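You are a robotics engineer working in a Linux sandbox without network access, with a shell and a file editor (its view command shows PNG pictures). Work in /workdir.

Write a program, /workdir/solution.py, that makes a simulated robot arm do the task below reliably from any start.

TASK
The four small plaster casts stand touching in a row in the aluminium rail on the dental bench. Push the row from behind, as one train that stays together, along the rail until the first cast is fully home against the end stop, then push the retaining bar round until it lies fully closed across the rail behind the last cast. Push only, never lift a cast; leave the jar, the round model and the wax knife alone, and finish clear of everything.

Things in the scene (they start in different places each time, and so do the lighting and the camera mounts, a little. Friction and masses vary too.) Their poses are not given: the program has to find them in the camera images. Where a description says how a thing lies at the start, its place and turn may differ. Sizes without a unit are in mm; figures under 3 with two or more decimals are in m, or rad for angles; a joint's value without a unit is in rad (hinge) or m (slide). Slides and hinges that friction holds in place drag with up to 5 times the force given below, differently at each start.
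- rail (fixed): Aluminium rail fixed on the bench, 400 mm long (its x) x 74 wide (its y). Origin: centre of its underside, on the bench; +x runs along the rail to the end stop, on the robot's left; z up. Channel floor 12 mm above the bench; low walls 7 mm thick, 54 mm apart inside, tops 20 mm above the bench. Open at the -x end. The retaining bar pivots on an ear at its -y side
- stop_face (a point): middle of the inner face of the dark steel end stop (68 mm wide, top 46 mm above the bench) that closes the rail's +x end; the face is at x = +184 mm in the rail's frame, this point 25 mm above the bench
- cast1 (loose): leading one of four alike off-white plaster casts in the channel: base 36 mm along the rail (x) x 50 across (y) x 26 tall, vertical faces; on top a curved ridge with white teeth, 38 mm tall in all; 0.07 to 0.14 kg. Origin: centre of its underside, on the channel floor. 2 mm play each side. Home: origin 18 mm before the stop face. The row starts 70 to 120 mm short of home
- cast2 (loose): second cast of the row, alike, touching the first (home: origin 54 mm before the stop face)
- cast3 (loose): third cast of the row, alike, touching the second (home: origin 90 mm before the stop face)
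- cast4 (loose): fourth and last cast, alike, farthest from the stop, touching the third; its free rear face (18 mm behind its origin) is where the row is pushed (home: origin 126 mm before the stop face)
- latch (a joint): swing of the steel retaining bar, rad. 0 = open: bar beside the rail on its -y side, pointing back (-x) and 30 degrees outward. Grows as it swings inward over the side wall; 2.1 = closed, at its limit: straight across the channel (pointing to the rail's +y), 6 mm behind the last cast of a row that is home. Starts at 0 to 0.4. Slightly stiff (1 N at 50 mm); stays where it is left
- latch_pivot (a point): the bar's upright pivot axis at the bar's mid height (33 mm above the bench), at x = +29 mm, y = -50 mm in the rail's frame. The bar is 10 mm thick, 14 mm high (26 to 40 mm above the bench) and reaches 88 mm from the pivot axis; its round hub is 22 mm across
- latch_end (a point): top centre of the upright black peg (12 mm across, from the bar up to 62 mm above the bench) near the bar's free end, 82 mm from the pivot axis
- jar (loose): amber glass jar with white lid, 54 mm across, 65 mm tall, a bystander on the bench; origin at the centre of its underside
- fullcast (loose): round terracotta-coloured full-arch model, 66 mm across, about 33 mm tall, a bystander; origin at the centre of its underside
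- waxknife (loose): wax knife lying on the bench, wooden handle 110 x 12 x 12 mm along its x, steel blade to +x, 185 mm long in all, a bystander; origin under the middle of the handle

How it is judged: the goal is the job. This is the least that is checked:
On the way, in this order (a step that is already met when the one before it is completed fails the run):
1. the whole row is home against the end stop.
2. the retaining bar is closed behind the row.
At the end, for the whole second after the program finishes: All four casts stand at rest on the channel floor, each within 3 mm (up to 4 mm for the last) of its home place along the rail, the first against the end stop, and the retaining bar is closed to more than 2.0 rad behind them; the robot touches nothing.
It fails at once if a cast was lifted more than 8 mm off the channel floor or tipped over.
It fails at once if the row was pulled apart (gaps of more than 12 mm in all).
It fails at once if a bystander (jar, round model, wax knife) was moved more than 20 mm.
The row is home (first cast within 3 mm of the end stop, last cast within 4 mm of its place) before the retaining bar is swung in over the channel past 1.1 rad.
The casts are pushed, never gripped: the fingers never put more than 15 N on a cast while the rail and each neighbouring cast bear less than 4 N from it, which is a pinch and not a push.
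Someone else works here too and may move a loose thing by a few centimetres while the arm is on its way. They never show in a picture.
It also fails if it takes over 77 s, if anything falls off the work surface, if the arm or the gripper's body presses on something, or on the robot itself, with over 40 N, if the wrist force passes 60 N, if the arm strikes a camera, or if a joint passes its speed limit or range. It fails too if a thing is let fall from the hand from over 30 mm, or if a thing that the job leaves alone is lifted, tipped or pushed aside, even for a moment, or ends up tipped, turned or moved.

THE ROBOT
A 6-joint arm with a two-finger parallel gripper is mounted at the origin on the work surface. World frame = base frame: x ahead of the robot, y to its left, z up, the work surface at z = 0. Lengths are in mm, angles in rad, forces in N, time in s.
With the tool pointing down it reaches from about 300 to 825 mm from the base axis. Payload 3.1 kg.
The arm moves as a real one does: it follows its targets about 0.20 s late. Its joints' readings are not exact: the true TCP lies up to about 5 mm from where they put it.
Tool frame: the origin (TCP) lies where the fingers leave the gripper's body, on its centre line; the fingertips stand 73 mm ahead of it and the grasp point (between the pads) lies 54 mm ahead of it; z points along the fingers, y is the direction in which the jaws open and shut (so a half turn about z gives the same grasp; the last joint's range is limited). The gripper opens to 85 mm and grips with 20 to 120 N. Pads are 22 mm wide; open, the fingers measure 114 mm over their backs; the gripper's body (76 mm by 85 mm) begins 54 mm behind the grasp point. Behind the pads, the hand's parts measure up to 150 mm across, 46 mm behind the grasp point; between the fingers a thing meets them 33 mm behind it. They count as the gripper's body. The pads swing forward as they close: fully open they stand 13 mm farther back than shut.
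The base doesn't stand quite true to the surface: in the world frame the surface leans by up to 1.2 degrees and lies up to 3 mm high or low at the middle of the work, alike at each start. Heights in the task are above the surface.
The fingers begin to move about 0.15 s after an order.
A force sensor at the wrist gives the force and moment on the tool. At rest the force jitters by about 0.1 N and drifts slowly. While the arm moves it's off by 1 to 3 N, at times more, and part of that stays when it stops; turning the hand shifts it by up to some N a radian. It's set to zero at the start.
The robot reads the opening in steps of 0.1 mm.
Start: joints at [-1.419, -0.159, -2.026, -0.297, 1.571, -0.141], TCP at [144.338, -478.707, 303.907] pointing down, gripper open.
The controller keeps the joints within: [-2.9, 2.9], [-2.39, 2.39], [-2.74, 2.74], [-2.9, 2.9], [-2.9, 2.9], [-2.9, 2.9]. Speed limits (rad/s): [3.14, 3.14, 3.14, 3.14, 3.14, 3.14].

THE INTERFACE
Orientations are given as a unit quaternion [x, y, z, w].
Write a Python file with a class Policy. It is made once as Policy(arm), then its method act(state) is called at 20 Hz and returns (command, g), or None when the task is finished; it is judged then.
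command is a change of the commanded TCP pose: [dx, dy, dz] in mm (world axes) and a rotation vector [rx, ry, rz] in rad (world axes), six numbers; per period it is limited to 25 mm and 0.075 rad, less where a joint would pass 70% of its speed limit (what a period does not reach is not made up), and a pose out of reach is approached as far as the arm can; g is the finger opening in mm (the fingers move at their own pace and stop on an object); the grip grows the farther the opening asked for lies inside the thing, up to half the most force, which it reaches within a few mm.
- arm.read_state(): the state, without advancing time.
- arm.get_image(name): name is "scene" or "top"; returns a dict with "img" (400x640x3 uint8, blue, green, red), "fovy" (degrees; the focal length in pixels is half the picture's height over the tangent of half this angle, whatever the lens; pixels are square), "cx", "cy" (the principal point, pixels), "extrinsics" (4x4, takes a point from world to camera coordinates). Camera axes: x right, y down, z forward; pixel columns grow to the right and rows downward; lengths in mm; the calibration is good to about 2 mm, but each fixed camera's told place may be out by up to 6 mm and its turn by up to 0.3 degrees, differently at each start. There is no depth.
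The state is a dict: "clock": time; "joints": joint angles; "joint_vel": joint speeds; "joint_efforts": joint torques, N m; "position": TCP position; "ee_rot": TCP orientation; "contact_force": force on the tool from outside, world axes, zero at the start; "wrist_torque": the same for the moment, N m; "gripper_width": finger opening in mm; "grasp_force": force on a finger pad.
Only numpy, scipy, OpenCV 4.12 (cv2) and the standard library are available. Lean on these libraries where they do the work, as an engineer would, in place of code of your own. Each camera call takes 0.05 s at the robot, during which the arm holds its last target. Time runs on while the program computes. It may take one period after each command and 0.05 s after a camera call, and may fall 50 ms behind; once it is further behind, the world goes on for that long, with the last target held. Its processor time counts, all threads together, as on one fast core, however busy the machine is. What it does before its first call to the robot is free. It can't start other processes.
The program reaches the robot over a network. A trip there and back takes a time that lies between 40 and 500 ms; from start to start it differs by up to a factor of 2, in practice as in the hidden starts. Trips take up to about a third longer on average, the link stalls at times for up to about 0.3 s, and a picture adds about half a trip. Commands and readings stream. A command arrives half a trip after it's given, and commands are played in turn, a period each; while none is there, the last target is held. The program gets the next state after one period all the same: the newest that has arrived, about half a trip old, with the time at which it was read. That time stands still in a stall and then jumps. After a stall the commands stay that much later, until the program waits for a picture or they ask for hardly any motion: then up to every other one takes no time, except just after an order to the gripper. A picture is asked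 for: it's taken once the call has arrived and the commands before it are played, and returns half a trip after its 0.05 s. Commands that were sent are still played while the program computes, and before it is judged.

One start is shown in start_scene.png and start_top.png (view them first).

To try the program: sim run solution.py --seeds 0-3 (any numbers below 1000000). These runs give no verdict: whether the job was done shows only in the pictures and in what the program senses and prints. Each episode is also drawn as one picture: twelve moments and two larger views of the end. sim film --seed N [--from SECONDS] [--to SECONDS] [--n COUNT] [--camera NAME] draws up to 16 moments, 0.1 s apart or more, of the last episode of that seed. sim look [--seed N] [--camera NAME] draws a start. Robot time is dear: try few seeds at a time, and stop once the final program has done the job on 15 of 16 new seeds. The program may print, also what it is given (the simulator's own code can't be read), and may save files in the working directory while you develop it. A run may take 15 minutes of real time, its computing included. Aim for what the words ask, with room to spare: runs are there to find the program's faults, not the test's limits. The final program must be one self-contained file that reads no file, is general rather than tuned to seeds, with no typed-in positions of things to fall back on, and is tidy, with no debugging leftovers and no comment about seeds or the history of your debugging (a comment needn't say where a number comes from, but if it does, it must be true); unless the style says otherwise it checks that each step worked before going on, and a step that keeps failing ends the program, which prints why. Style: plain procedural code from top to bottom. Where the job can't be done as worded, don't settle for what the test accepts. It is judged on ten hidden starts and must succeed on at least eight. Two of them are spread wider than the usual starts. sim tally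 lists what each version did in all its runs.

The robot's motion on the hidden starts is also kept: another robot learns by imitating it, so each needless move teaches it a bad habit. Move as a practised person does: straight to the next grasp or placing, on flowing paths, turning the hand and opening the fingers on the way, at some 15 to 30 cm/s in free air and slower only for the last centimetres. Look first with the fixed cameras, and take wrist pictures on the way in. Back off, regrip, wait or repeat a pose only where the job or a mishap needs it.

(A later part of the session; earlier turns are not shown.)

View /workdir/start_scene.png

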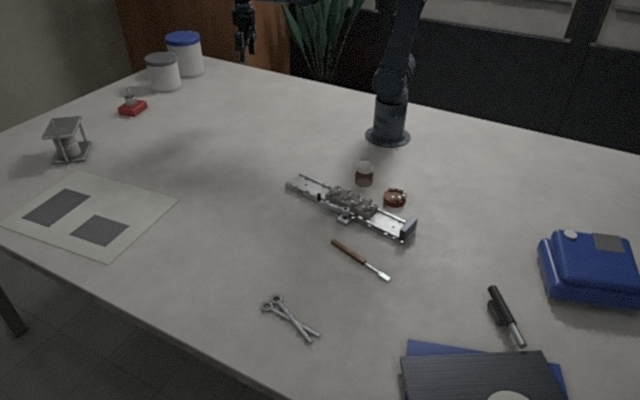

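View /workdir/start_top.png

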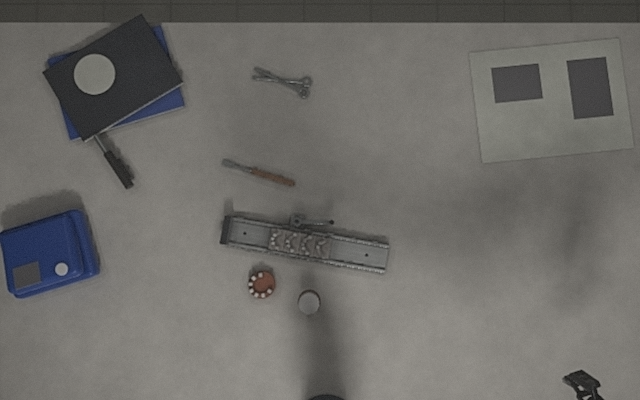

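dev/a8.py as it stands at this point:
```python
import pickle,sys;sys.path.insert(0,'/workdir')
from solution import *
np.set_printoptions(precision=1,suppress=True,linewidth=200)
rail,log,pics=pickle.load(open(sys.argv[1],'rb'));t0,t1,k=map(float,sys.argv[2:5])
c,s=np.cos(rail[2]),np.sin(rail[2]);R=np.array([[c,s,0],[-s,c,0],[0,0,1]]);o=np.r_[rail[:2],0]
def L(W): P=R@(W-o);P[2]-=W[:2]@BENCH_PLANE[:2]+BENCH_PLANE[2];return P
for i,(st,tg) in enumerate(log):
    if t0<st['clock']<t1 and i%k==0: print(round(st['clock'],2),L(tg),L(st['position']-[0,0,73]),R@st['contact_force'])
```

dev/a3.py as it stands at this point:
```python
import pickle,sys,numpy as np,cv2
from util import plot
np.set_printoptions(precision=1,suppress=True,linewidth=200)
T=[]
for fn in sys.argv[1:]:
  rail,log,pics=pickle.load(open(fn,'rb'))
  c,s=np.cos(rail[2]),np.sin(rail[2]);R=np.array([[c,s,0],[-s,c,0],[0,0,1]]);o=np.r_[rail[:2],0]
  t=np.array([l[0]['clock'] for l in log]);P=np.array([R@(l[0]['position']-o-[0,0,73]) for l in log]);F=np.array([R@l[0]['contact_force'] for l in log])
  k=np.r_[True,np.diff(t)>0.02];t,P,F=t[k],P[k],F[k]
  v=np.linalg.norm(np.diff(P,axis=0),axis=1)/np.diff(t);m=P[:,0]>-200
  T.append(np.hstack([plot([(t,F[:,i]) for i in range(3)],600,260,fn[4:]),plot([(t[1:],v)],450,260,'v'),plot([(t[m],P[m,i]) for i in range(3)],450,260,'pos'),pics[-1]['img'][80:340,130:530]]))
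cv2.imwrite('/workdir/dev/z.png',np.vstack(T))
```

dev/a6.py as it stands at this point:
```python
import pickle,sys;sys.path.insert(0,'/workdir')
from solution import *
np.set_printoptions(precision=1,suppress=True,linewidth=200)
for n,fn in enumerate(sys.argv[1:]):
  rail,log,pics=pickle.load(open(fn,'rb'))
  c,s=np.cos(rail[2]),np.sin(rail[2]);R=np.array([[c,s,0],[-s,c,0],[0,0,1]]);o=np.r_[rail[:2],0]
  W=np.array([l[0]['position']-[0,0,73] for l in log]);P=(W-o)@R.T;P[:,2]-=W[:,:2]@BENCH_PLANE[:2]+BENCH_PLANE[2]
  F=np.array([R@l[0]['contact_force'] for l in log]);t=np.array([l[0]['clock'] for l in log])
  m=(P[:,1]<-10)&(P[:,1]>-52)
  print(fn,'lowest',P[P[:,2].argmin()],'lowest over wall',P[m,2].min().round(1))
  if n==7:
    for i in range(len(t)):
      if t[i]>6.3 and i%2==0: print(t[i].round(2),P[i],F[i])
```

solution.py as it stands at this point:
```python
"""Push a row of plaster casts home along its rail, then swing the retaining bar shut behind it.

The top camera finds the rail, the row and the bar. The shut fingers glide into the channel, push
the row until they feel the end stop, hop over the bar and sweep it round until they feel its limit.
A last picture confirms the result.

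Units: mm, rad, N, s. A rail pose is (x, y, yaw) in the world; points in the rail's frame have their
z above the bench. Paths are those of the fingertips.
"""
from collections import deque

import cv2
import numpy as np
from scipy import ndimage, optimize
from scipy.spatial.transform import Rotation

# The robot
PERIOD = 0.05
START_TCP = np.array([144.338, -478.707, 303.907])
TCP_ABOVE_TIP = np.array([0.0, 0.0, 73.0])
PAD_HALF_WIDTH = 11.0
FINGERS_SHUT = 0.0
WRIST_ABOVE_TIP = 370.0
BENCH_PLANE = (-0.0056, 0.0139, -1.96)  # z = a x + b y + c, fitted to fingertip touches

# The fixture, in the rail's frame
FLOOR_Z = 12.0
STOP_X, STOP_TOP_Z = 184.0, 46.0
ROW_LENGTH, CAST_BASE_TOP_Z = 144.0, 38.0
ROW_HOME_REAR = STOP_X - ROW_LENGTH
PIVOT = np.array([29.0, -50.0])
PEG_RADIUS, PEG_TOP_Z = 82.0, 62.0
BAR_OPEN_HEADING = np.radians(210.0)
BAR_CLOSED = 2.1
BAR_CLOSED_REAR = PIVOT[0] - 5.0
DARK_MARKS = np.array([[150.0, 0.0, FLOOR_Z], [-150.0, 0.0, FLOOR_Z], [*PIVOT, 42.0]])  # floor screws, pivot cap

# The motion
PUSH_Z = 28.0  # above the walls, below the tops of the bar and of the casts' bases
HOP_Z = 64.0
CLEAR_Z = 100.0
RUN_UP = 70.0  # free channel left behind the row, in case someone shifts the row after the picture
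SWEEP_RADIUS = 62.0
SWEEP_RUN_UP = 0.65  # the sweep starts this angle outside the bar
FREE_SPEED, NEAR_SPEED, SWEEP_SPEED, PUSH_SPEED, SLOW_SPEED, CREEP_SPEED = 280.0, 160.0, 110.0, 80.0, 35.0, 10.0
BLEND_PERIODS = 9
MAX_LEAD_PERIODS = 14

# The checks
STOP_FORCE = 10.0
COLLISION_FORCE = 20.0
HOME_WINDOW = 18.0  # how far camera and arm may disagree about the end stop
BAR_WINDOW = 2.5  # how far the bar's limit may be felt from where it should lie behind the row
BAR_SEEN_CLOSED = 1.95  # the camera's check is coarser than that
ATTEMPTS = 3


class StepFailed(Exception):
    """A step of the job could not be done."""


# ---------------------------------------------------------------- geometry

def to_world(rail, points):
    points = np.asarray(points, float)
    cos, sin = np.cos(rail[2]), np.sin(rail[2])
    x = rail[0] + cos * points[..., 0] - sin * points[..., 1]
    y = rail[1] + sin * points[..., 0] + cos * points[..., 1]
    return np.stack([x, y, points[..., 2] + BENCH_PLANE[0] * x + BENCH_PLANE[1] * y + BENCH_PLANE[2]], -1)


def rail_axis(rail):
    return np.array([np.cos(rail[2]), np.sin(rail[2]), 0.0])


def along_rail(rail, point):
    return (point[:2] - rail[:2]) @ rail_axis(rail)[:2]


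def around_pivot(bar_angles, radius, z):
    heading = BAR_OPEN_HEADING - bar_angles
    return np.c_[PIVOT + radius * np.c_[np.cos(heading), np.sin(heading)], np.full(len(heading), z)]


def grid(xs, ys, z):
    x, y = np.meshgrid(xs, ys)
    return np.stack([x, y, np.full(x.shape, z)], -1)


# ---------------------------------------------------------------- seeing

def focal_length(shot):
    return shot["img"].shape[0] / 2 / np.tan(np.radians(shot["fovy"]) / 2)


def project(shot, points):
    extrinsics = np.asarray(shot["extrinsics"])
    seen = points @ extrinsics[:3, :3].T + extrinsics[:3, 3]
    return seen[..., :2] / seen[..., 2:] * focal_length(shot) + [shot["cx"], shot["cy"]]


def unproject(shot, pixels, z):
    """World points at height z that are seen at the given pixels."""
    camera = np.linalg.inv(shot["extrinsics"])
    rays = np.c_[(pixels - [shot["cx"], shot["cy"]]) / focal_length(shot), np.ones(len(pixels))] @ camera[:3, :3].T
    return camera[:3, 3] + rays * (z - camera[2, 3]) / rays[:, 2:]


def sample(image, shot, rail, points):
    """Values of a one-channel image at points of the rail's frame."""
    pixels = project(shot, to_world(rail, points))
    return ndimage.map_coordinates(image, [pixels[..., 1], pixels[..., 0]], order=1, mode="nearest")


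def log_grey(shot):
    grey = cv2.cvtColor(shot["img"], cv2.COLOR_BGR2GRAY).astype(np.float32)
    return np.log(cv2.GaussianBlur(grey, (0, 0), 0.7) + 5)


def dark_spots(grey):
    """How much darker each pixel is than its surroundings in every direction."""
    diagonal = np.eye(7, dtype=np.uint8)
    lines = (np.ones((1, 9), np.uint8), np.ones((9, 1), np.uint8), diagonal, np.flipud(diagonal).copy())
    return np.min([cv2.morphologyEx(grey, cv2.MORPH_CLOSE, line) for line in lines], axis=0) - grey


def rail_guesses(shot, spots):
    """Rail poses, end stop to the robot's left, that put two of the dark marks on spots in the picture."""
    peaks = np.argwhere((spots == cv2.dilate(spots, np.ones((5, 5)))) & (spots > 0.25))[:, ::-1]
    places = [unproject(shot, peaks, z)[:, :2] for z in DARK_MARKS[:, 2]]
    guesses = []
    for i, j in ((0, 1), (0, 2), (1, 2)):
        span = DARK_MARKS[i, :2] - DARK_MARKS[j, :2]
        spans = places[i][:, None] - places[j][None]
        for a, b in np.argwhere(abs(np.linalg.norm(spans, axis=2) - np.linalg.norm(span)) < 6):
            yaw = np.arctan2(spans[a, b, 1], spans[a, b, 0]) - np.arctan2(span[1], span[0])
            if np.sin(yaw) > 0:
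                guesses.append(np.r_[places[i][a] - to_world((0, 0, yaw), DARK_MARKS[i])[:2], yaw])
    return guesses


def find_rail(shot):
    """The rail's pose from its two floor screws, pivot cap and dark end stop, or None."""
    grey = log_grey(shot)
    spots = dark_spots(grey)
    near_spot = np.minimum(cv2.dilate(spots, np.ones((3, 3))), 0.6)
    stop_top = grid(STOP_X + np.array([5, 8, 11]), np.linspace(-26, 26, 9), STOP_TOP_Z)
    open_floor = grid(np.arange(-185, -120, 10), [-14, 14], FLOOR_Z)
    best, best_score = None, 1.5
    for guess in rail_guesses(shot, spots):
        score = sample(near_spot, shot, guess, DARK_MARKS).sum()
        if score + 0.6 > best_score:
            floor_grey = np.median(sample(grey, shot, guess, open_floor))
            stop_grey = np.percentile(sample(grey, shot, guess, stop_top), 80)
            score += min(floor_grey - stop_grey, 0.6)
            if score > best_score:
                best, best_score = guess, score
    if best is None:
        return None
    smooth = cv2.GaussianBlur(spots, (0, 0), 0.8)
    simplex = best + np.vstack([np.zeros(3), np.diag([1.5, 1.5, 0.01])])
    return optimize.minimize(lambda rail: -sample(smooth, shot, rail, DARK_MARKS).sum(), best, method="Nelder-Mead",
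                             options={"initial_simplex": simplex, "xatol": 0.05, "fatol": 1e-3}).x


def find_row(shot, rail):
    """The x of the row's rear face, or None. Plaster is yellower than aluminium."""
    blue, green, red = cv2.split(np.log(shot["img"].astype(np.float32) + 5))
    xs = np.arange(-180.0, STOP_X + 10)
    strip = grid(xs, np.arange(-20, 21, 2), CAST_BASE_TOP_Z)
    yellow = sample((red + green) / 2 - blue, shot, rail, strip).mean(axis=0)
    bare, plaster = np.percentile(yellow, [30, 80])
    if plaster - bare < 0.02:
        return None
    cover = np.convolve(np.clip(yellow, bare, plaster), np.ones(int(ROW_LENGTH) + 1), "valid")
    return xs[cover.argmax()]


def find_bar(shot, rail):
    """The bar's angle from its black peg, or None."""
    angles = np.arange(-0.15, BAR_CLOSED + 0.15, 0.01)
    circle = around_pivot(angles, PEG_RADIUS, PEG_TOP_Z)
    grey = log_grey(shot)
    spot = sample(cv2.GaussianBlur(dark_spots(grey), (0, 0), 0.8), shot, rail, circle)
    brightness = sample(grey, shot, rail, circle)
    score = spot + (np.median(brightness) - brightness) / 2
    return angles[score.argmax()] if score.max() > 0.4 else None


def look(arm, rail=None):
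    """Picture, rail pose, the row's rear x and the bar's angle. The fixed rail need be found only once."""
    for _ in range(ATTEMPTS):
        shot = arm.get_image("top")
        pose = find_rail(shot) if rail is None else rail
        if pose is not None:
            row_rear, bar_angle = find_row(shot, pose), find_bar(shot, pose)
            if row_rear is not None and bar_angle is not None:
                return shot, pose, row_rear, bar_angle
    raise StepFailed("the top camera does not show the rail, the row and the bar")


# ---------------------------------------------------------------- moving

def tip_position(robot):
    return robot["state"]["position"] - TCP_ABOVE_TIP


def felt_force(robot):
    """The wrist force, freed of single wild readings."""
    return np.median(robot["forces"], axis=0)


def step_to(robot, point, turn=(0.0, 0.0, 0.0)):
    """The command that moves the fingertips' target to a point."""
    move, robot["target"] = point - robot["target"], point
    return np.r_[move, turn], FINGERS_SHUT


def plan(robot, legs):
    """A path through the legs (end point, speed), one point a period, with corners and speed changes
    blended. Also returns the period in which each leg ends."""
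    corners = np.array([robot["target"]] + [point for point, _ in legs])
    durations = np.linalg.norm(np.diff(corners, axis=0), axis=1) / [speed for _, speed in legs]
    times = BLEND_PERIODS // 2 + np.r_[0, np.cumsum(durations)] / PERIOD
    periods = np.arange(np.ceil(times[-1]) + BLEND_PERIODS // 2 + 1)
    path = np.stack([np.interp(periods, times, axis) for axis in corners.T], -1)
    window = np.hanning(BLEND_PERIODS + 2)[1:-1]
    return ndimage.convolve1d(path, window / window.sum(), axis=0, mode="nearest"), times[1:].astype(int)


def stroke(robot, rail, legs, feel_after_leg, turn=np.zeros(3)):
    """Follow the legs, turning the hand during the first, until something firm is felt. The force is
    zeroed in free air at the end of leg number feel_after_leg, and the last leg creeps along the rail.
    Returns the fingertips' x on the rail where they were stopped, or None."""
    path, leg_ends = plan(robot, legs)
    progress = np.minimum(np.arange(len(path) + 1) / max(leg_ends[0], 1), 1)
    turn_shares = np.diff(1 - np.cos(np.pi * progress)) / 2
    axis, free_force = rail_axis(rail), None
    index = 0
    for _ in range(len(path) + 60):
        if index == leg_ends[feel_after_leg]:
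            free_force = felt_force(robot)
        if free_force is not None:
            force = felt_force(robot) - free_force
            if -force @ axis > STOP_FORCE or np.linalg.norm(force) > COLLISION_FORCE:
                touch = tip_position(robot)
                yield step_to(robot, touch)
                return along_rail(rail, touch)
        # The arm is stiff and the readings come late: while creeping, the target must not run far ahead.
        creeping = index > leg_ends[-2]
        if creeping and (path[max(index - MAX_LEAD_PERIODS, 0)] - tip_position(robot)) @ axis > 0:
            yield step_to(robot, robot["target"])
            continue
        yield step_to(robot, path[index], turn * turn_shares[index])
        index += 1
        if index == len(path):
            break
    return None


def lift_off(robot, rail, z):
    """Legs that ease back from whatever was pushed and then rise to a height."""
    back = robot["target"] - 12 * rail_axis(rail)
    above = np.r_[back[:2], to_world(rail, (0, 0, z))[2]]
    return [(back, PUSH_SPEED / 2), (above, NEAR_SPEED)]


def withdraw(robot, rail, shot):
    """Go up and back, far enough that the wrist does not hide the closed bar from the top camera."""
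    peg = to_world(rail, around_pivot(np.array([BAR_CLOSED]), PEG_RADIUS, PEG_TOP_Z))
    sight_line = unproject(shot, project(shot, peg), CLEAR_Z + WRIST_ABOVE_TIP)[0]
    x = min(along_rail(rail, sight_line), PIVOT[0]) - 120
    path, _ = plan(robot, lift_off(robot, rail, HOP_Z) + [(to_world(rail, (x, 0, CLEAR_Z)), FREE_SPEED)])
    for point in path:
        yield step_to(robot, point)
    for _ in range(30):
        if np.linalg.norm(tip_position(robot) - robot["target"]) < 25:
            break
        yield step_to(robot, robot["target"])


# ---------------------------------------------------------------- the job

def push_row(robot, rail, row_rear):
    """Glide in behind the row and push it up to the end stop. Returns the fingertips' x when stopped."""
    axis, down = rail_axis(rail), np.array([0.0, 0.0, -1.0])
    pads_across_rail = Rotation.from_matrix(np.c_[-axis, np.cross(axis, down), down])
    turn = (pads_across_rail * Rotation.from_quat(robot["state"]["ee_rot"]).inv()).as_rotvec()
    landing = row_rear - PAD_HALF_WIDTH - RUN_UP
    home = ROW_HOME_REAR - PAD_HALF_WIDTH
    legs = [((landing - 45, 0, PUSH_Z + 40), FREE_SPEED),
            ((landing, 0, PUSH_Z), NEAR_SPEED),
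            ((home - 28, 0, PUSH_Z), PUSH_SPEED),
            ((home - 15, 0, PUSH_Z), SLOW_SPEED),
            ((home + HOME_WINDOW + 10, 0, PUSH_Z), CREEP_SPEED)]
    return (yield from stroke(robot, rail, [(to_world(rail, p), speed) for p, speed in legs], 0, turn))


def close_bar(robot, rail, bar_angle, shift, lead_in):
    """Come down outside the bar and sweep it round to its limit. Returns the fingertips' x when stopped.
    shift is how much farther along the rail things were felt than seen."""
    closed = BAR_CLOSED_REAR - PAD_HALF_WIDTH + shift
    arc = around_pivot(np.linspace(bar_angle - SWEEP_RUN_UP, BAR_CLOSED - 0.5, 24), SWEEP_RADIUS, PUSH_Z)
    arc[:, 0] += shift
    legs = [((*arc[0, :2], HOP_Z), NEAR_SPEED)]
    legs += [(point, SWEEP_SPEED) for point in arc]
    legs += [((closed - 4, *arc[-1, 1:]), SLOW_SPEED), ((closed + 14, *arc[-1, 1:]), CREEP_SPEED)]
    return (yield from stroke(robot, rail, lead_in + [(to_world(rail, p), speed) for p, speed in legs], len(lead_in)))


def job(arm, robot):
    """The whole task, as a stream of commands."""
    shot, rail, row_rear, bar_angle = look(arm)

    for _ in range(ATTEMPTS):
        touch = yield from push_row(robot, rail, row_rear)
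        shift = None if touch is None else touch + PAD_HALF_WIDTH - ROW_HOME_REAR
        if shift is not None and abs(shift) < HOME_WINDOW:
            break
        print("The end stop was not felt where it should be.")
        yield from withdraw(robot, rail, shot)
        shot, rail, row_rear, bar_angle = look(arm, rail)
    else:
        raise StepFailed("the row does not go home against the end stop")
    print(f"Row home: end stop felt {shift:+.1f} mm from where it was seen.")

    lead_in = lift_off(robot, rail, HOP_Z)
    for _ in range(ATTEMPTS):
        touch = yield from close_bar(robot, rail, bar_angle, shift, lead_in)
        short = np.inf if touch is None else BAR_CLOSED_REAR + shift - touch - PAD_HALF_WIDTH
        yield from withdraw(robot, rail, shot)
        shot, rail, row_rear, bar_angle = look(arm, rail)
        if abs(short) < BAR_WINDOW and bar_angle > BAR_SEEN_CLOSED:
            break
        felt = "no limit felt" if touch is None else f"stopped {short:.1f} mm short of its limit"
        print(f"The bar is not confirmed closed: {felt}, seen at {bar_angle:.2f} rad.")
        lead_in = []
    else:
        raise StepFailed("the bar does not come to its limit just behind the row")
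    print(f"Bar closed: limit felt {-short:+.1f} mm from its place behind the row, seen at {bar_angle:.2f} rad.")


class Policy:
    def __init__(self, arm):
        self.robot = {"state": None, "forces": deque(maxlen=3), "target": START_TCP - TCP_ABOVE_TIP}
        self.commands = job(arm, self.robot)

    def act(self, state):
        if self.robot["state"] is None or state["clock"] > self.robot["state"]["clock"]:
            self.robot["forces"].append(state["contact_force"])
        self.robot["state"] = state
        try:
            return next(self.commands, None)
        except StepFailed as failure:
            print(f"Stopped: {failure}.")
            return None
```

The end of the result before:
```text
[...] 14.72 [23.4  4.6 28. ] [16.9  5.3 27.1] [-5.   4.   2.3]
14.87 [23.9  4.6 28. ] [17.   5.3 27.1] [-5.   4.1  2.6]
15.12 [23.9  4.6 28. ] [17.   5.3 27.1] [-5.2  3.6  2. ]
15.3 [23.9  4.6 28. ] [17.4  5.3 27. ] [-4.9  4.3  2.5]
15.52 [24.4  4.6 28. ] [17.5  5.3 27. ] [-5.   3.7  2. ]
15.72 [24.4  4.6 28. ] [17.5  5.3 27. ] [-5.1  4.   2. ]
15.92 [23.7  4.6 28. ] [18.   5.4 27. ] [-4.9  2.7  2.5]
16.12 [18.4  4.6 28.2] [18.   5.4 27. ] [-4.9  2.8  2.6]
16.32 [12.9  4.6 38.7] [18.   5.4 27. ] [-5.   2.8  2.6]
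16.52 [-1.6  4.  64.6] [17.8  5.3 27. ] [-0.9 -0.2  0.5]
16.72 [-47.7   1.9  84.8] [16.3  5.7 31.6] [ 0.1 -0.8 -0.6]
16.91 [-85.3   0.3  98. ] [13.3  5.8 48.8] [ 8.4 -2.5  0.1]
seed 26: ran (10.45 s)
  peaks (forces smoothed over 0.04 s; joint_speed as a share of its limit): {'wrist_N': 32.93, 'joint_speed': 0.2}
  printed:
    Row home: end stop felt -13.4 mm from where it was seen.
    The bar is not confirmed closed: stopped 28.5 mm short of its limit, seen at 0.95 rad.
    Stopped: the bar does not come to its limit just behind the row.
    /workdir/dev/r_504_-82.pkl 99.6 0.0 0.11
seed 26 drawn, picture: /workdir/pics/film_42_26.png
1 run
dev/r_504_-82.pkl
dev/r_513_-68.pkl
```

```bash
cd /workdir; python3 dev/a8.py dev/r_504_-82.pkl 6.2 9.6 1; python3 - <<'E'
import pickle,numpy as np
np.set_printoptions(precision=3,suppress=True,linewidth=200)
r,l,p=pickle.load(open('/workdir/dev/r_513_-68.pkl','rb'))
for s,t in l[::8]:
    if 6<s['clock']<23: print(round(s['clock'],1),(t-s['position']+[0,0,73]).round(1),s['joints'],s['joint_efforts'].round(1))
E
```

```text
6.22 [-12.  -90.1  62.9] [ -0.1 -28.2  65.6] [0.1 0.7 0.3]
6.27 [-13.  -95.7  61.3] [ -1.  -35.1  66.4] [0.3 0.6 0.2]
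6.31 [-13.7 -99.8  58.6] [ -1.8 -41.3  66.9] [ 0.2 -0.   0.3]
6.37 [ -14.2 -102.3   54.9] [ -2.9 -50.2  67.3] [ 0.2 -0.7  0.2]
6.41 [ -14.4 -103.6   50.3] [ -4.  -56.5  67.5] [-0.4 -0.2  0.6]
6.46 [ -14.6 -104.1   45.2] [ -5.4 -64.2  67.6] [ 0.1 -0.2  0.5]
6.51 [ -14.9 -103.9   40.2] [ -6.7 -71.8  67.6] [ 0.3 -0.6  0.7]
6.55 [ -15.9 -103.3   35.9] [ -7.8 -77.8  67.3] [ 0.3 -0.2  0.5]
6.6 [ -17.5 -102.1   32.4] [ -8.9 -84.5  66.6] [-0.3 -0.2  0. ]
6.63 [ -20.  -100.2   30.1] [ -9.5 -88.4  65.8] [-0.1 -0.3  0. ]
6.68 [-23.2 -97.5  28.7] [-10.4 -93.5  64. ] [-0.  -0.2  0.2]
6.75 [-26.7 -94.2  28.2] [-11.  -98.   59.4] [-0.3 -0.   0.9]
6.8 [-30.4 -90.3  28. ] [-11.5 -99.9  54.4] [-0.1 -0.6  0.3]
6.85 [-33.7 -86.1  28. ] [ -12.2 -101.3   49.5] [-0.1 -0.3 -0.8]
6.9 [-36.7 -81.6  28. ] [ -12.5 -102.2   44.8] [ 0.2 -0.4 -0.4]
6.96 [-39.3 -76.8  28. ] [ -12.7 -102.5   39.7] [ 0.1 -0.1 -0.3]
7.01 [-41.5 -71.8  28. ] [ -13.5 -102.8   36.6] [ 3.4 -1.7 -0.7]
7.05 [-43.2 -66.7  28. ] [ -16.1 -102.6   35.5] [-0.1 -0.8 -0.4]
7.11 [-44.4 -61.4  28. ] [ -20.6 -101.    34.8] [-0.1 -1.6  0.8]
7.16 [-45.2 -56.   28. ] [-24.1 -97.9  33.1] [-0.9  0.   1.6]
7.2 [-45.5 -50.6  28. ] [-26.  -95.8  32.6] [10.4  3.1 14.2]
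7.26 [-45.3 -45.2  28. ] [-27.6 -92.8  32.3] [17.3  3.6 23. ]
7.3 [-28.9 -90.   32.2] [-28.9 -90.   32.2] [19.9  3.9 25.7]
7.37 [-28.9 -90.   32.2] [-30.9 -85.   32.4] [21.5  2.  25.9]
7.41 [-28.9 -90.   32.2] [-32.5 -81.5  32.5] [21.6 -0.  24.2]
7.46 [-29.1 -90.   32.2] [-36.9 -74.8  30.6] [ 1.6 -3.6  5.1]
7.51 [-29.5 -90.   32.2] [-41.  -67.1  27.5] [ 0.4 -3.   0.7]
7.56 [-30.3 -90.   32.3] [-42.8 -61.1  26.4] [ 0.7 -1.4  0.5]
7.61 [-31.5 -90.   32.3] [-43.5 -58.8  26.1] [ 0.7 -1.2 -0.7]
7.66 [-33.1 -90.   32.3] [-43.5 -58.9  26.3] [-0.3  0.  -0.3]
7.7 [-34.9 -90.   32.5] [-43.3 -59.4  26.4] [-0.2  0.5 -0.9]
7.75 [-36.6 -90.   33.2] [-42.5 -61.5  28. ] [-0.1 -0.2 -0.5]
7.81 [-38.2 -90.   35. ] [-41.1 -64.2  29.8] [ 0.1 -0.6 -0. ]
7.87 [-39.4 -90.   38.2] [-39.2 -66.1  30.8] [ 0.3 -0.2 -0.3]
7.91 [-40.3 -89.8  42.9] [-37.7 -67.5  31.4] [ 0.6 -0.1 -0.5]
7.94 [-41.3 -88.9  48.9] [-37.7 -68.1  31.8] [-0.5  0.2 -0.3]
7.99 [-42.8 -86.4  55.5] [-38.8 -68.4  31.8] [-0.1 -0.1 -0.5]
8.06 [-45.4 -81.9  62. ] [-39.4 -68.9  31.5] [ 0.1 -0.1 -0.3]
8.12 [-49.2 -75.1  67.9] [-39.6 -69.4  31.7] [ 0.5 -0.  -0.3]
8.15 [-54.2 -66.1  73.2] [-40.3 -69.5  32. ] [ 0.6 -0.4  0. ]
8.22 [-60.  -55.7  78.1] [-42.6 -68.8  31.9] [-0.2 -0.3 -0.5]
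8.27 [-66.3 -44.4  82.7] [-43.7 -67.7  33. ] [ 0.3  0.4 -1.3]
8.31 [-72.5 -33.2  87.1] [-45.  -67.1  36.2] [-0.1 -0.4 -0.7]
8.33 [-78.3 -22.9  91.1] [-46.  -66.7  38.9] [-0.  -0.3 -0.1]
8.42 [-83.1 -14.2  94.5] [-50.7 -64.9  51.3] [ 0.9 -0.7 -0.2]
8.46 [-86.8  -7.6  97. ] [-53.8 -62.6  58.2] [ 1.  -0.9  1.1]
8.48 [-89.1  -3.3  98.7] [-55.7 -60.2  61.7] [ 0.4 -0.2  0.8]
8.53 [-90.4  -1.1  99.6] [-59.1 -54.7  66.4] [ 0.4 -0.   0. ]
8.61 [-90.9  -0.2  99.9] [-67.4 -40.7  75.1] [ 0.3 -0.7 -0.3]
8.66 [-91.   0. 100.] [-73.1 -31.1  80.1] [ 0.4 -0.3  0.3]
8.69 [-91.   0. 100.] [-76.9 -24.6  83.3] [ 0.4 -0.1  0.5]
8.76 [-91.   0. 100.] [-84.1 -12.2  89. ] [-0.6 -0.  -0.1]
6.3 [0.2 6.2 0. ] [-0.216  0.329 -2.234 -0.99   1.563  1.391] [  4.7 -31.1   6.   -6.7   1.4   0.9]
6.7 [0.2 6.1 0. ] [-0.209  0.328 -2.235 -0.99   1.563  1.399] [  4.7 -31.1   6.1  -6.3   1.    0.9]
7.1 [0.2 6.6 0. ] [-0.202  0.328 -2.235 -0.99   1.562  1.407] [  6.5 -31.5   6.   -5.7   0.8   0.9]
7.5 [ 0.  -0.5 -0.1] [-0.199  0.327 -2.235 -0.99   1.557  1.414] [ 11.9 -31.2   6.   -5.5   1.9   0.9]
7.9 [ -0.2 -10.8   5.7] [-0.199  0.327 -2.235 -0.99   1.556  1.413] [  0.4 -30.8   6.6  -5.3   2.6  -0.9]
8.3 [ 28.5 -12.8  32.8] [-0.208  0.319 -2.236 -0.981  1.564  1.393] [ -4.3 -33.8  13.   -1.8   0.5  -0.9]
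8.7 [ 71.9 -13.6   0.6] [-0.216  0.272 -2.162 -0.866  1.564  1.386] [-1.7 -9.3 20.9 -1.2  0.1 -0.3]
9.1 [ 29.2  -7.2 -33.2] [-0.214  0.396 -1.966 -0.794  1.564  1.39 ] [  3.8 -15.3  22.5  -1.6   0.2   1. ]
9.5 [-25.7 -28.8 -13. ] [-0.212  0.515 -1.874 -0.814  1.564  1.394] [ -5.7 -19.   21.1  -7.4  -0.4   0.1]
9.9 [-52.5 -14.2   1.8] [-0.249  0.522 -1.924 -0.871  1.568  1.356] [ -9.1 -37.8   6.2  -6.6  -1.3  -1. ]
10.3 [-45.6  22.2   1.5] [-0.29   0.441 -2.061 -0.93   1.567  1.32 ] [ -6.4 -35.5   5.1  -6.3  -1.4  -1. ]
10.7 [-16.4  29.8   0.5] [-0.289  0.365 -2.183 -0.977  1.565  1.323] [  4.4 -32.1   4.2  -6.   -0.9   0.9]
11.1 [-0.8 16.8 -0. ] [-0.263  0.327 -2.239 -0.996  1.556  1.356] [  4.3 -30.1   4.5  -6.   -0.5   0.9]
11.5 [0.9 9.7 0.6] [-0.247  0.322 -2.247 -0.996  1.555  1.363] [  6.5 -30.1   6.2  -6.1   0.8   1. ]
11.9 [1.  8.  0.8] [-0.241  0.322 -2.248 -0.996  1.555  1.369] [  6.5 -30.4   6.5  -6.1   0.8   1. ]
12.3 [1.  7.1 0.9] [-0.239  0.322 -2.248 -0.996  1.555  1.371] [  6.5 -30.5   6.7  -6.2   0.8   1. ]
12.7 [1.1 7.1 0.9] [-0.238  0.322 -2.248 -0.996  1.555  1.372] [  6.6 -30.4   6.9  -6.1   0.9   1. ]
13.1 [1.  6.6 0.9] [-0.237  0.322 -2.248 -0.996  1.555  1.373] [  6.5 -30.6   6.6  -6.1   0.8   1. ]
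13.5 [1.  6.7 1. ] [-0.236  0.322 -2.248 -0.996  1.555  1.374] [  6.5 -30.7   6.6  -6.    0.8   1. ]
13.9 [1.  6.8 1. ] [-0.235  0.322 -2.248 -0.996  1.555  1.375] [  6.5 -30.8   6.4  -6.1   0.8   1. ]
14.3 [1.  6.9 1. ] [-0.234  0.322 -2.248 -0.996  1.555  1.376] [  6.5 -31.    6.3  -6.    0.8   1. ]
14.7 [1.  6.5 1. ] [-0.234  0.322 -2.248 -0.996  1.555  1.377] [  6.6 -31.2   6.3  -6.1   0.8   1. ]
15.1 [1.  6.8 1. ] [-0.233  0.322 -2.248 -0.996  1.555  1.377] [  6.7 -31.2   6.1  -6.1   0.8   1. ]
15.5 [1.  6.9 1.1] [-0.232  0.322 -2.248 -0.996  1.555  1.378] [  6.6 -31.5   6.1  -6.1   0.8   1. ]
15.9 [1.  5.8 1.1] [-0.232  0.322 -2.249 -0.996  1.555  1.379] [  6.5 -31.6   6.7  -6.1   0.8   0.9]
16.3 [ 0.6 -5.1 11.7] [-0.231  0.322 -2.249 -0.996  1.555  1.379] [  4.1 -31.4   6.8  -6.    0.8   0.7]
16.7 [  1.6 -64.1  52.4] [-0.236  0.306 -2.249 -0.981  1.56   1.368] [ -4.3 -33.7  16.3  -1.9   0.7  -1. ]
17.1 [  0.9 -72.1  27. ] [-0.306  0.201 -2.211 -0.838  1.569  1.292] [ -5.3 -28.9  22.5  -1.6   0.4  -0.9]
17.9 [ 0.4  2.3 -0.6] [-0.432  0.178 -2.136 -0.743  1.561  1.175] [ -4.3 -30.4  23.6  -1.7   0.6  -0.9]
18.3 [  1.9  51.  -20.5] [-0.43   0.178 -2.136 -0.743  1.562  1.175] [  4.5 -27.   15.9  -5.7   0.8   1.2]
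18.7 [  0.9  45.4 -37.3] [-0.356  0.194 -2.177 -0.803  1.562  1.252] [  3.9 -11.1   8.3  -7.3   0.8   0.9]
19.1 [ -5.4  12.6 -24.9] [-0.273  0.261 -2.215 -0.904  1.571  1.328] [  2.8 -11.3   7.3  -7.3  -0.4   0.9]
19.4 [-1.3 11.8 -1.8] [-0.259  0.32  -2.238 -0.986  1.566  1.347] [  3.6 -12.7   6.8  -7.4  -0.8   0.9]
19.9 [0.2 6.7 0.4] [-0.241  0.322 -2.246 -0.995  1.563  1.366] [  3.6 -16.2   6.4  -7.3  -0.8   0.9]
20.3 [0.6 7.  0.8] [-0.232  0.322 -2.247 -0.995  1.557  1.376] [  4.  -23.2   6.   -7.3  -0.1   0.9]
20.7 [0.7 6.6 1. ] [-0.232  0.322 -2.248 -0.996  1.557  1.383] [  8.9 -32.1   5.5  -7.    1.6   1. ]
21.1 [-0.1 -2.7 -0.1] [-0.231  0.322 -2.248 -0.996  1.555  1.387] [  4.2 -29.4   4.7  -7.5   1.8   0.4]
21.5 [ -0.2 -13.9  23.4] [-0.234  0.322 -2.25  -0.998  1.562  1.375] [ -4.3 -23.7   6.9  -7.4   0.8  -0.9]
21.8 [  3.2 -85.   56. ] [-0.25   0.288 -2.249 -0.959  1.568  1.353] [ -4.7 -33.   22.2  -1.9  -0.2  -0.9]
22.3 [  0.8 -37.3  15.1] [-0.37   0.187 -2.181 -0.794  1.57   1.235] [ -3.7 -29.1  22.3  -1.5  -0.2  -1. ]
```

```bash
cd /workdir; cat solution.py > dev/probe2.py; cat >> dev/probe2.py <<'E'

def loc(rail,W):
    c,s=np.cos(rail[2]),np.sin(rail[2]);P=np.array([[c,s,0],[-s,c,0],[0,0,1]])@(W-np.r_[rail[:2],0]);P[2]-=W[:2]@BENCH_PLANE[:2]+BENCH_PLANE[2];return P.round(1)
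def go(robot,rail,pts,turn=np.zeros(3),v=150):
    path,_=plan(robot,[(to_world(rail,p),v) for p in pts])
    for p in path: yield step_to(robot,p,turn/len(path))
    for _ in range(12): yield step_to(robot,robot['target'])
def touch(robot,rail,d,tag,n=160):
    v=to_world(rail,d)-to_world(rail,(0,0,0));f0=felt_force(robot)
    for _ in range(n):
        if np.linalg.norm(robot['state']['contact_force']-f0)>2.5:
            print(tag,loc(rail,tip_position(robot)),(robot['state']['contact_force']-f0).round(1));break
        yield step_to(robot,robot['target']+v/20)
    else: print(tag,'none')
    yield step_to(robot,robot['target']-v*.8)
def job(arm,robot):
    shot,rail,rr,ba=look(arm)
    axis,down=rail_axis(rail),np.array([0,0,-1.])
    turn=(Rotation.from_matrix(np.c_[-axis,np.cross(axis,down),down])*Rotation.from_quat(robot["state"]["ee_rot"]).inv()).as_rotvec()
    yield from go(robot,rail,[(-120,0,70),(-120,0,21)],turn,250)
    yield from touch(robot,rail,(0,0,-3.5),'floor (12)')
    if abs(rail[0]-515)>4: return
    yield from go(robot,rail,[(-120,0,90),(192,-68,90),(192,-68,43)])
    y=-62
    for z in (43,39,35,29,23):
        yield from go(robot,rail,[(192,y,z)])
        yield from touch(robot,rail,(0,4.,0),'side at %d above tip'%(46-z))
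        y=loc(rail,robot['target'])[1]-8
        yield from go(robot,rail,[(192,y,z)])
E
sim run dev/probe2.py --seeds 26 | grep -v drawn;  sim run dev/probe2.py --seeds 100-102| grep -v drawn
```

```text
seed 26: ran (38.05 s)
  peaks (forces smoothed over 0.04 s; joint_speed as a share of its limit): {'wrist_N': 27.04, 'joint_speed': 0.19}
  printed:
    floor (12) [-120.2   -0.3   11.9] [-2.7  1.2  3.4]
    side at 3 above tip [192.  -43.8  43.1] [ 4.1  0.8 -3.4]
    side at 7 above tip [192.4 -48.8  39.2] [ 2.7  0.3 -1.3]
    side at 11 above tip [192.  -50.3  35.3] [ 3.1  0.7 -1.3]
    side at 17 above tip [192.  -50.9  29.1] [ 3.6  0.4 -2.7]
    side at 23 above tip [192. -51.  23.] [ 2.3  0.4 -2. ]
1 run
seed 100: ran (8.32 s)
  peaks (forces smoothed over 0.04 s; joint_speed as a share of its limit): {'wrist_N': 22.5, 'joint_speed': 0.26}
  printed:
    floor (12) [-1.201e+02 -1.000e-01  1.210e+01] [-1.7 -0.1  2.5]
seed 101: ran (8.42 s)
  peaks (forces smoothed over 0.04 s; joint_speed as a share of its limit): {'wrist_N': 21.82, 'joint_speed': 0.18}
  printed:
    floor (12) [-120.2   -0.3   12. ] [-2.8  1.   3.5]
seed 102: ran (8.85 s)
  peaks (forces smoothed over 0.04 s; joint_speed as a share of its limit): {'wrist_N': 30.62, 'joint_speed': 0.22}
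  printed:
    floor (12) [-120.1   -0.6   12.1] [-3.2  0.5  4. ]
3 run
```

```bash
cd /workdir; python3 - <<'E'
s=open('solution.py').read()
def rep(a,b):
    global s
    assert s.count(a)==1,a
    s=s.replace(a,b)
rep('PUSH_Z = 28.0','PUSH_Z = 27.0')
rep('HOP_Z = 64.0','HOP_Z = 60.0')
rep('SWEEP_RUN_UP = 0.65','SWEEP_RUN_UP = 0.85')
rep('MAX_LEAD_PERIODS = 14\n','MAX_LEAD_PERIODS = 14\nMAX_STEP = 12.0\n')
a=s.index('    index = 0\n    for _ in range(len(path) + 60)');b=s.index('def lift_off')
s=s[:a]+'''    for index, point in enumerate(path):
        if index == leg_ends[feel_after_leg]:
            free_force = felt_force(robot)
        if free_force is not None:
            force = felt_force(robot) - free_force
            if -force @ axis > STOP_FORCE or np.linalg.norm(force) > COLLISION_FORCE:
                touch = tip_position(robot)
                yield from unload(robot, touch)
                return along_rail(rail, touch)
        # The arm is stiff and its readings come late, so creep at half speed while it seems held back.
        held_back = (path[max(index - MAX_LEAD_PERIODS, 0)] - tip_position(robot)) @ axis > 0
        if index > leg_ends[-2] and held_back:
            yield step_to(robot, (robot["target"] + point) / 2)
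        yield step_to(robot, point, turn * turn_shares[index])
    return None


'''+s[b:]
rep('''def stroke(''','''def unload(robot, touch):
    """Take the target back to where the fingertips were stopped."""
    steps = int(np.linalg.norm(touch - robot["target"]) / MAX_STEP) + 1
    for point in np.linspace(robot["target"], touch, steps + 1)[1:]:
        yield step_to(robot, point)


def stroke(''')
rep('''    legs += [(point, SWEEP_SPEED) for point in arc]
''','''    # A gentle start lets the fingers get right down first: their tapered tips would ride up on the bar.
    legs += [(arc[0], SWEEP_SPEED), (arc[1], SLOW_SPEED), (arc[2], 2 * SLOW_SPEED)]
    legs += [(point, SWEEP_SPEED) for point in arc[3:]]
''')
open('solution.py','w').write(s)
E
rm dev/r_*; cat solution.py dev/log_tail.py > dev/logged.py
(cat dev/logged.py; sed -n '/^_P=Policy/,$p' dev/stressB.py | sed 's/_P\b/_Q/g') > dev/stressB2.py; sim run dev/stressB2.py --seeds 26 | grep -v drawn; sim run dev/logged.py --seeds 106 | grep -v drawn; sim run dev/logged.py --seeds 100| grep -v drawn; python3 dev/a3.py dev/r_*.pkl;  python3 dev/a8.py dev/r_504_-82.pkl 6.2 9 2; python3 dev/a6.py dev/r_*
```

View /workdir/dev/z.png

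```text
seed 26: ran (12.67 s)
  peaks (forces smoothed over 0.04 s; joint_speed as a share of its limit): {'wrist_N': 21.5, 'joint_speed': 0.2}
  printed:
    Row home: end stop felt -13.4 mm from where it was seen.
    Bar closed: limit felt +0.1 mm from its place behind the row, seen at 2.09 rad.
    /workdir/dev/r_504_-82.pkl 99.6 0.0 0.11
1 run
seed 106: ran (17.07 s)
  peaks (forces smoothed over 0.04 s; joint_speed as a share of its limit): {'wrist_N': 19.6, 'joint_speed': 0.25}
  printed:
    Row home: end stop felt +5.1 mm from where it was seen.
    Bar closed: limit felt +0.5 mm from its place behind the row, seen at 2.10 rad.
    /workdir/dev/r_513_-68.pkl 88.0 -33.0 0.0
1 run
seed 100: ran (15.21 s)
  peaks (forces smoothed over 0.04 s; joint_speed as a share of its limit): {'wrist_N': 34.42, 'joint_speed': 0.35}
  printed:
    Row home: end stop felt +7.3 mm from where it was seen.
    Bar closed: limit felt +0.3 mm from its place behind the row, seen at 2.08 rad.
    /workdir/dev/r_489_116.pkl 69.19999999999999 -35.0 0.4
1 run
6.22 [ -2.2 -94.4  59. ] [  1.3 -30.7  62.1] [0.1 0.7 0.1]
6.31 [  -2.8 -104.4   54.9] [  0.3 -44.1  63.2] [ 0.2 -0.   0.3]
6.41 [  -3.1 -108.5   46.7] [ -0.6 -59.5  63.7] [-0.4 -0.2  0.6]
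6.51 [  -3.4 -109.    37.1] [ -1.1 -75.2  63.7] [ 0.2 -0.5  0.7]
6.6 [  -4.7 -108.5   30.2] [ -1.  -88.4  62.8] [-0.4 -0.2 -0. ]
6.68 [  -7.5 -107.3   27.4] [  0.  -98.2  60.2] [ 0.3 -0.1  0.1]
6.8 [ -12.5 -104.9   27. ] [  -0.1 -104.9   50.7] [-0.1 -0.6  0.3]
6.9 [ -19.3 -100.4   27. ] [  -1.4 -107.2   41.5] [ 0.1 -0.3 -0.4]
7.01 [-27.1 -93.8  27. ] [  -2.  -108.1   33.5] [-0.3 -0.3 -0.3]
7.11 [-34.1 -85.6  27. ] [  -4.5 -107.7   29.8] [ 0.3 -0.7 -0.1]
7.2 [-39.6 -76.3  27. ] [  -9.8 -106.8   29.6] [ 0.6 -0.2 -0.3]
7.3 [-43.4 -66.1  27. ] [ -17.4 -104.2   29.9] [-0.4 -0.8  0.5]
7.41 [-45.3 -55.4  27. ] [-24.1 -96.5  25.8] [ 4.  -2.   1.9]
7.51 [-45.3 -44.6  27. ] [-30.7 -88.   24.9] [ 3.3 -2.7  0.3]
7.61 [-43.4 -33.9  27. ] [-36.7 -78.9  25.4] [ 2.4 -3.2 -0.9]
7.7 [-39.6 -23.8  27. ] [-40.9 -69.9  26.3] [ 2.3 -3.8 -0.3]
7.81 [-34.1 -14.4  27. ] [-44.2 -58.6  27. ] [ 1.4 -4.  -0.4]
7.91 [-27.1  -6.2  27. ] [-45.1 -47.9  27.4] [ 0.7 -3.4 -0.6]
7.99 [-19.7   0.   27. ] [-44.4 -39.1  27.5] [ 0.1 -3.3 -1.1]
8.12 [-13.4   3.4  27. ] [-40.8 -26.4  27.7] [-0.3 -2.8  0. ]
8.22 [-9.   4.5 27. ] [-35.9 -17.   27.8] [-0.5 -2.4 -0. ]
8.31 [-5.9  4.6 27. ] [-31.5  -9.   27.9] [-1.3 -3.1  0.1]
8.42 [-3.9  4.6 27. ] [-24.7  -1.9  27.9] [-1.  -1.7  0.6]
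8.48 [-2.7  4.6 27. ] [-20.2   1.   27.7] [-1.1 -1.3  0.3]
8.61 [-1.6  4.6 27. ] [-13.1   3.6  27.5] [-1.4 -2.   0.5]
8.69 [-0.7  4.6 27. ] [-10.4   4.8  27.3] [-2.1 -1.3  0.5]
8.81 [ 0.3  4.6 27. ] [-7.   5.3 27.1] [-2.1  0.6  1.6]
8.92 [ 1.3  4.6 27. ] [-6.3  5.6 27.1] [-1.9 -1.   0.7]
dev/r_489_116.pkl lowest [-10.4 -88.8  24.5] lowest over wall 26.4
dev/r_504_-82.pkl lowest [-30.7 -88.   24.9] lowest over wall 27.4
dev/r_513_-68.pkl lowest [ -1.2 -98.9  24.1] lowest over wall 27.8
```

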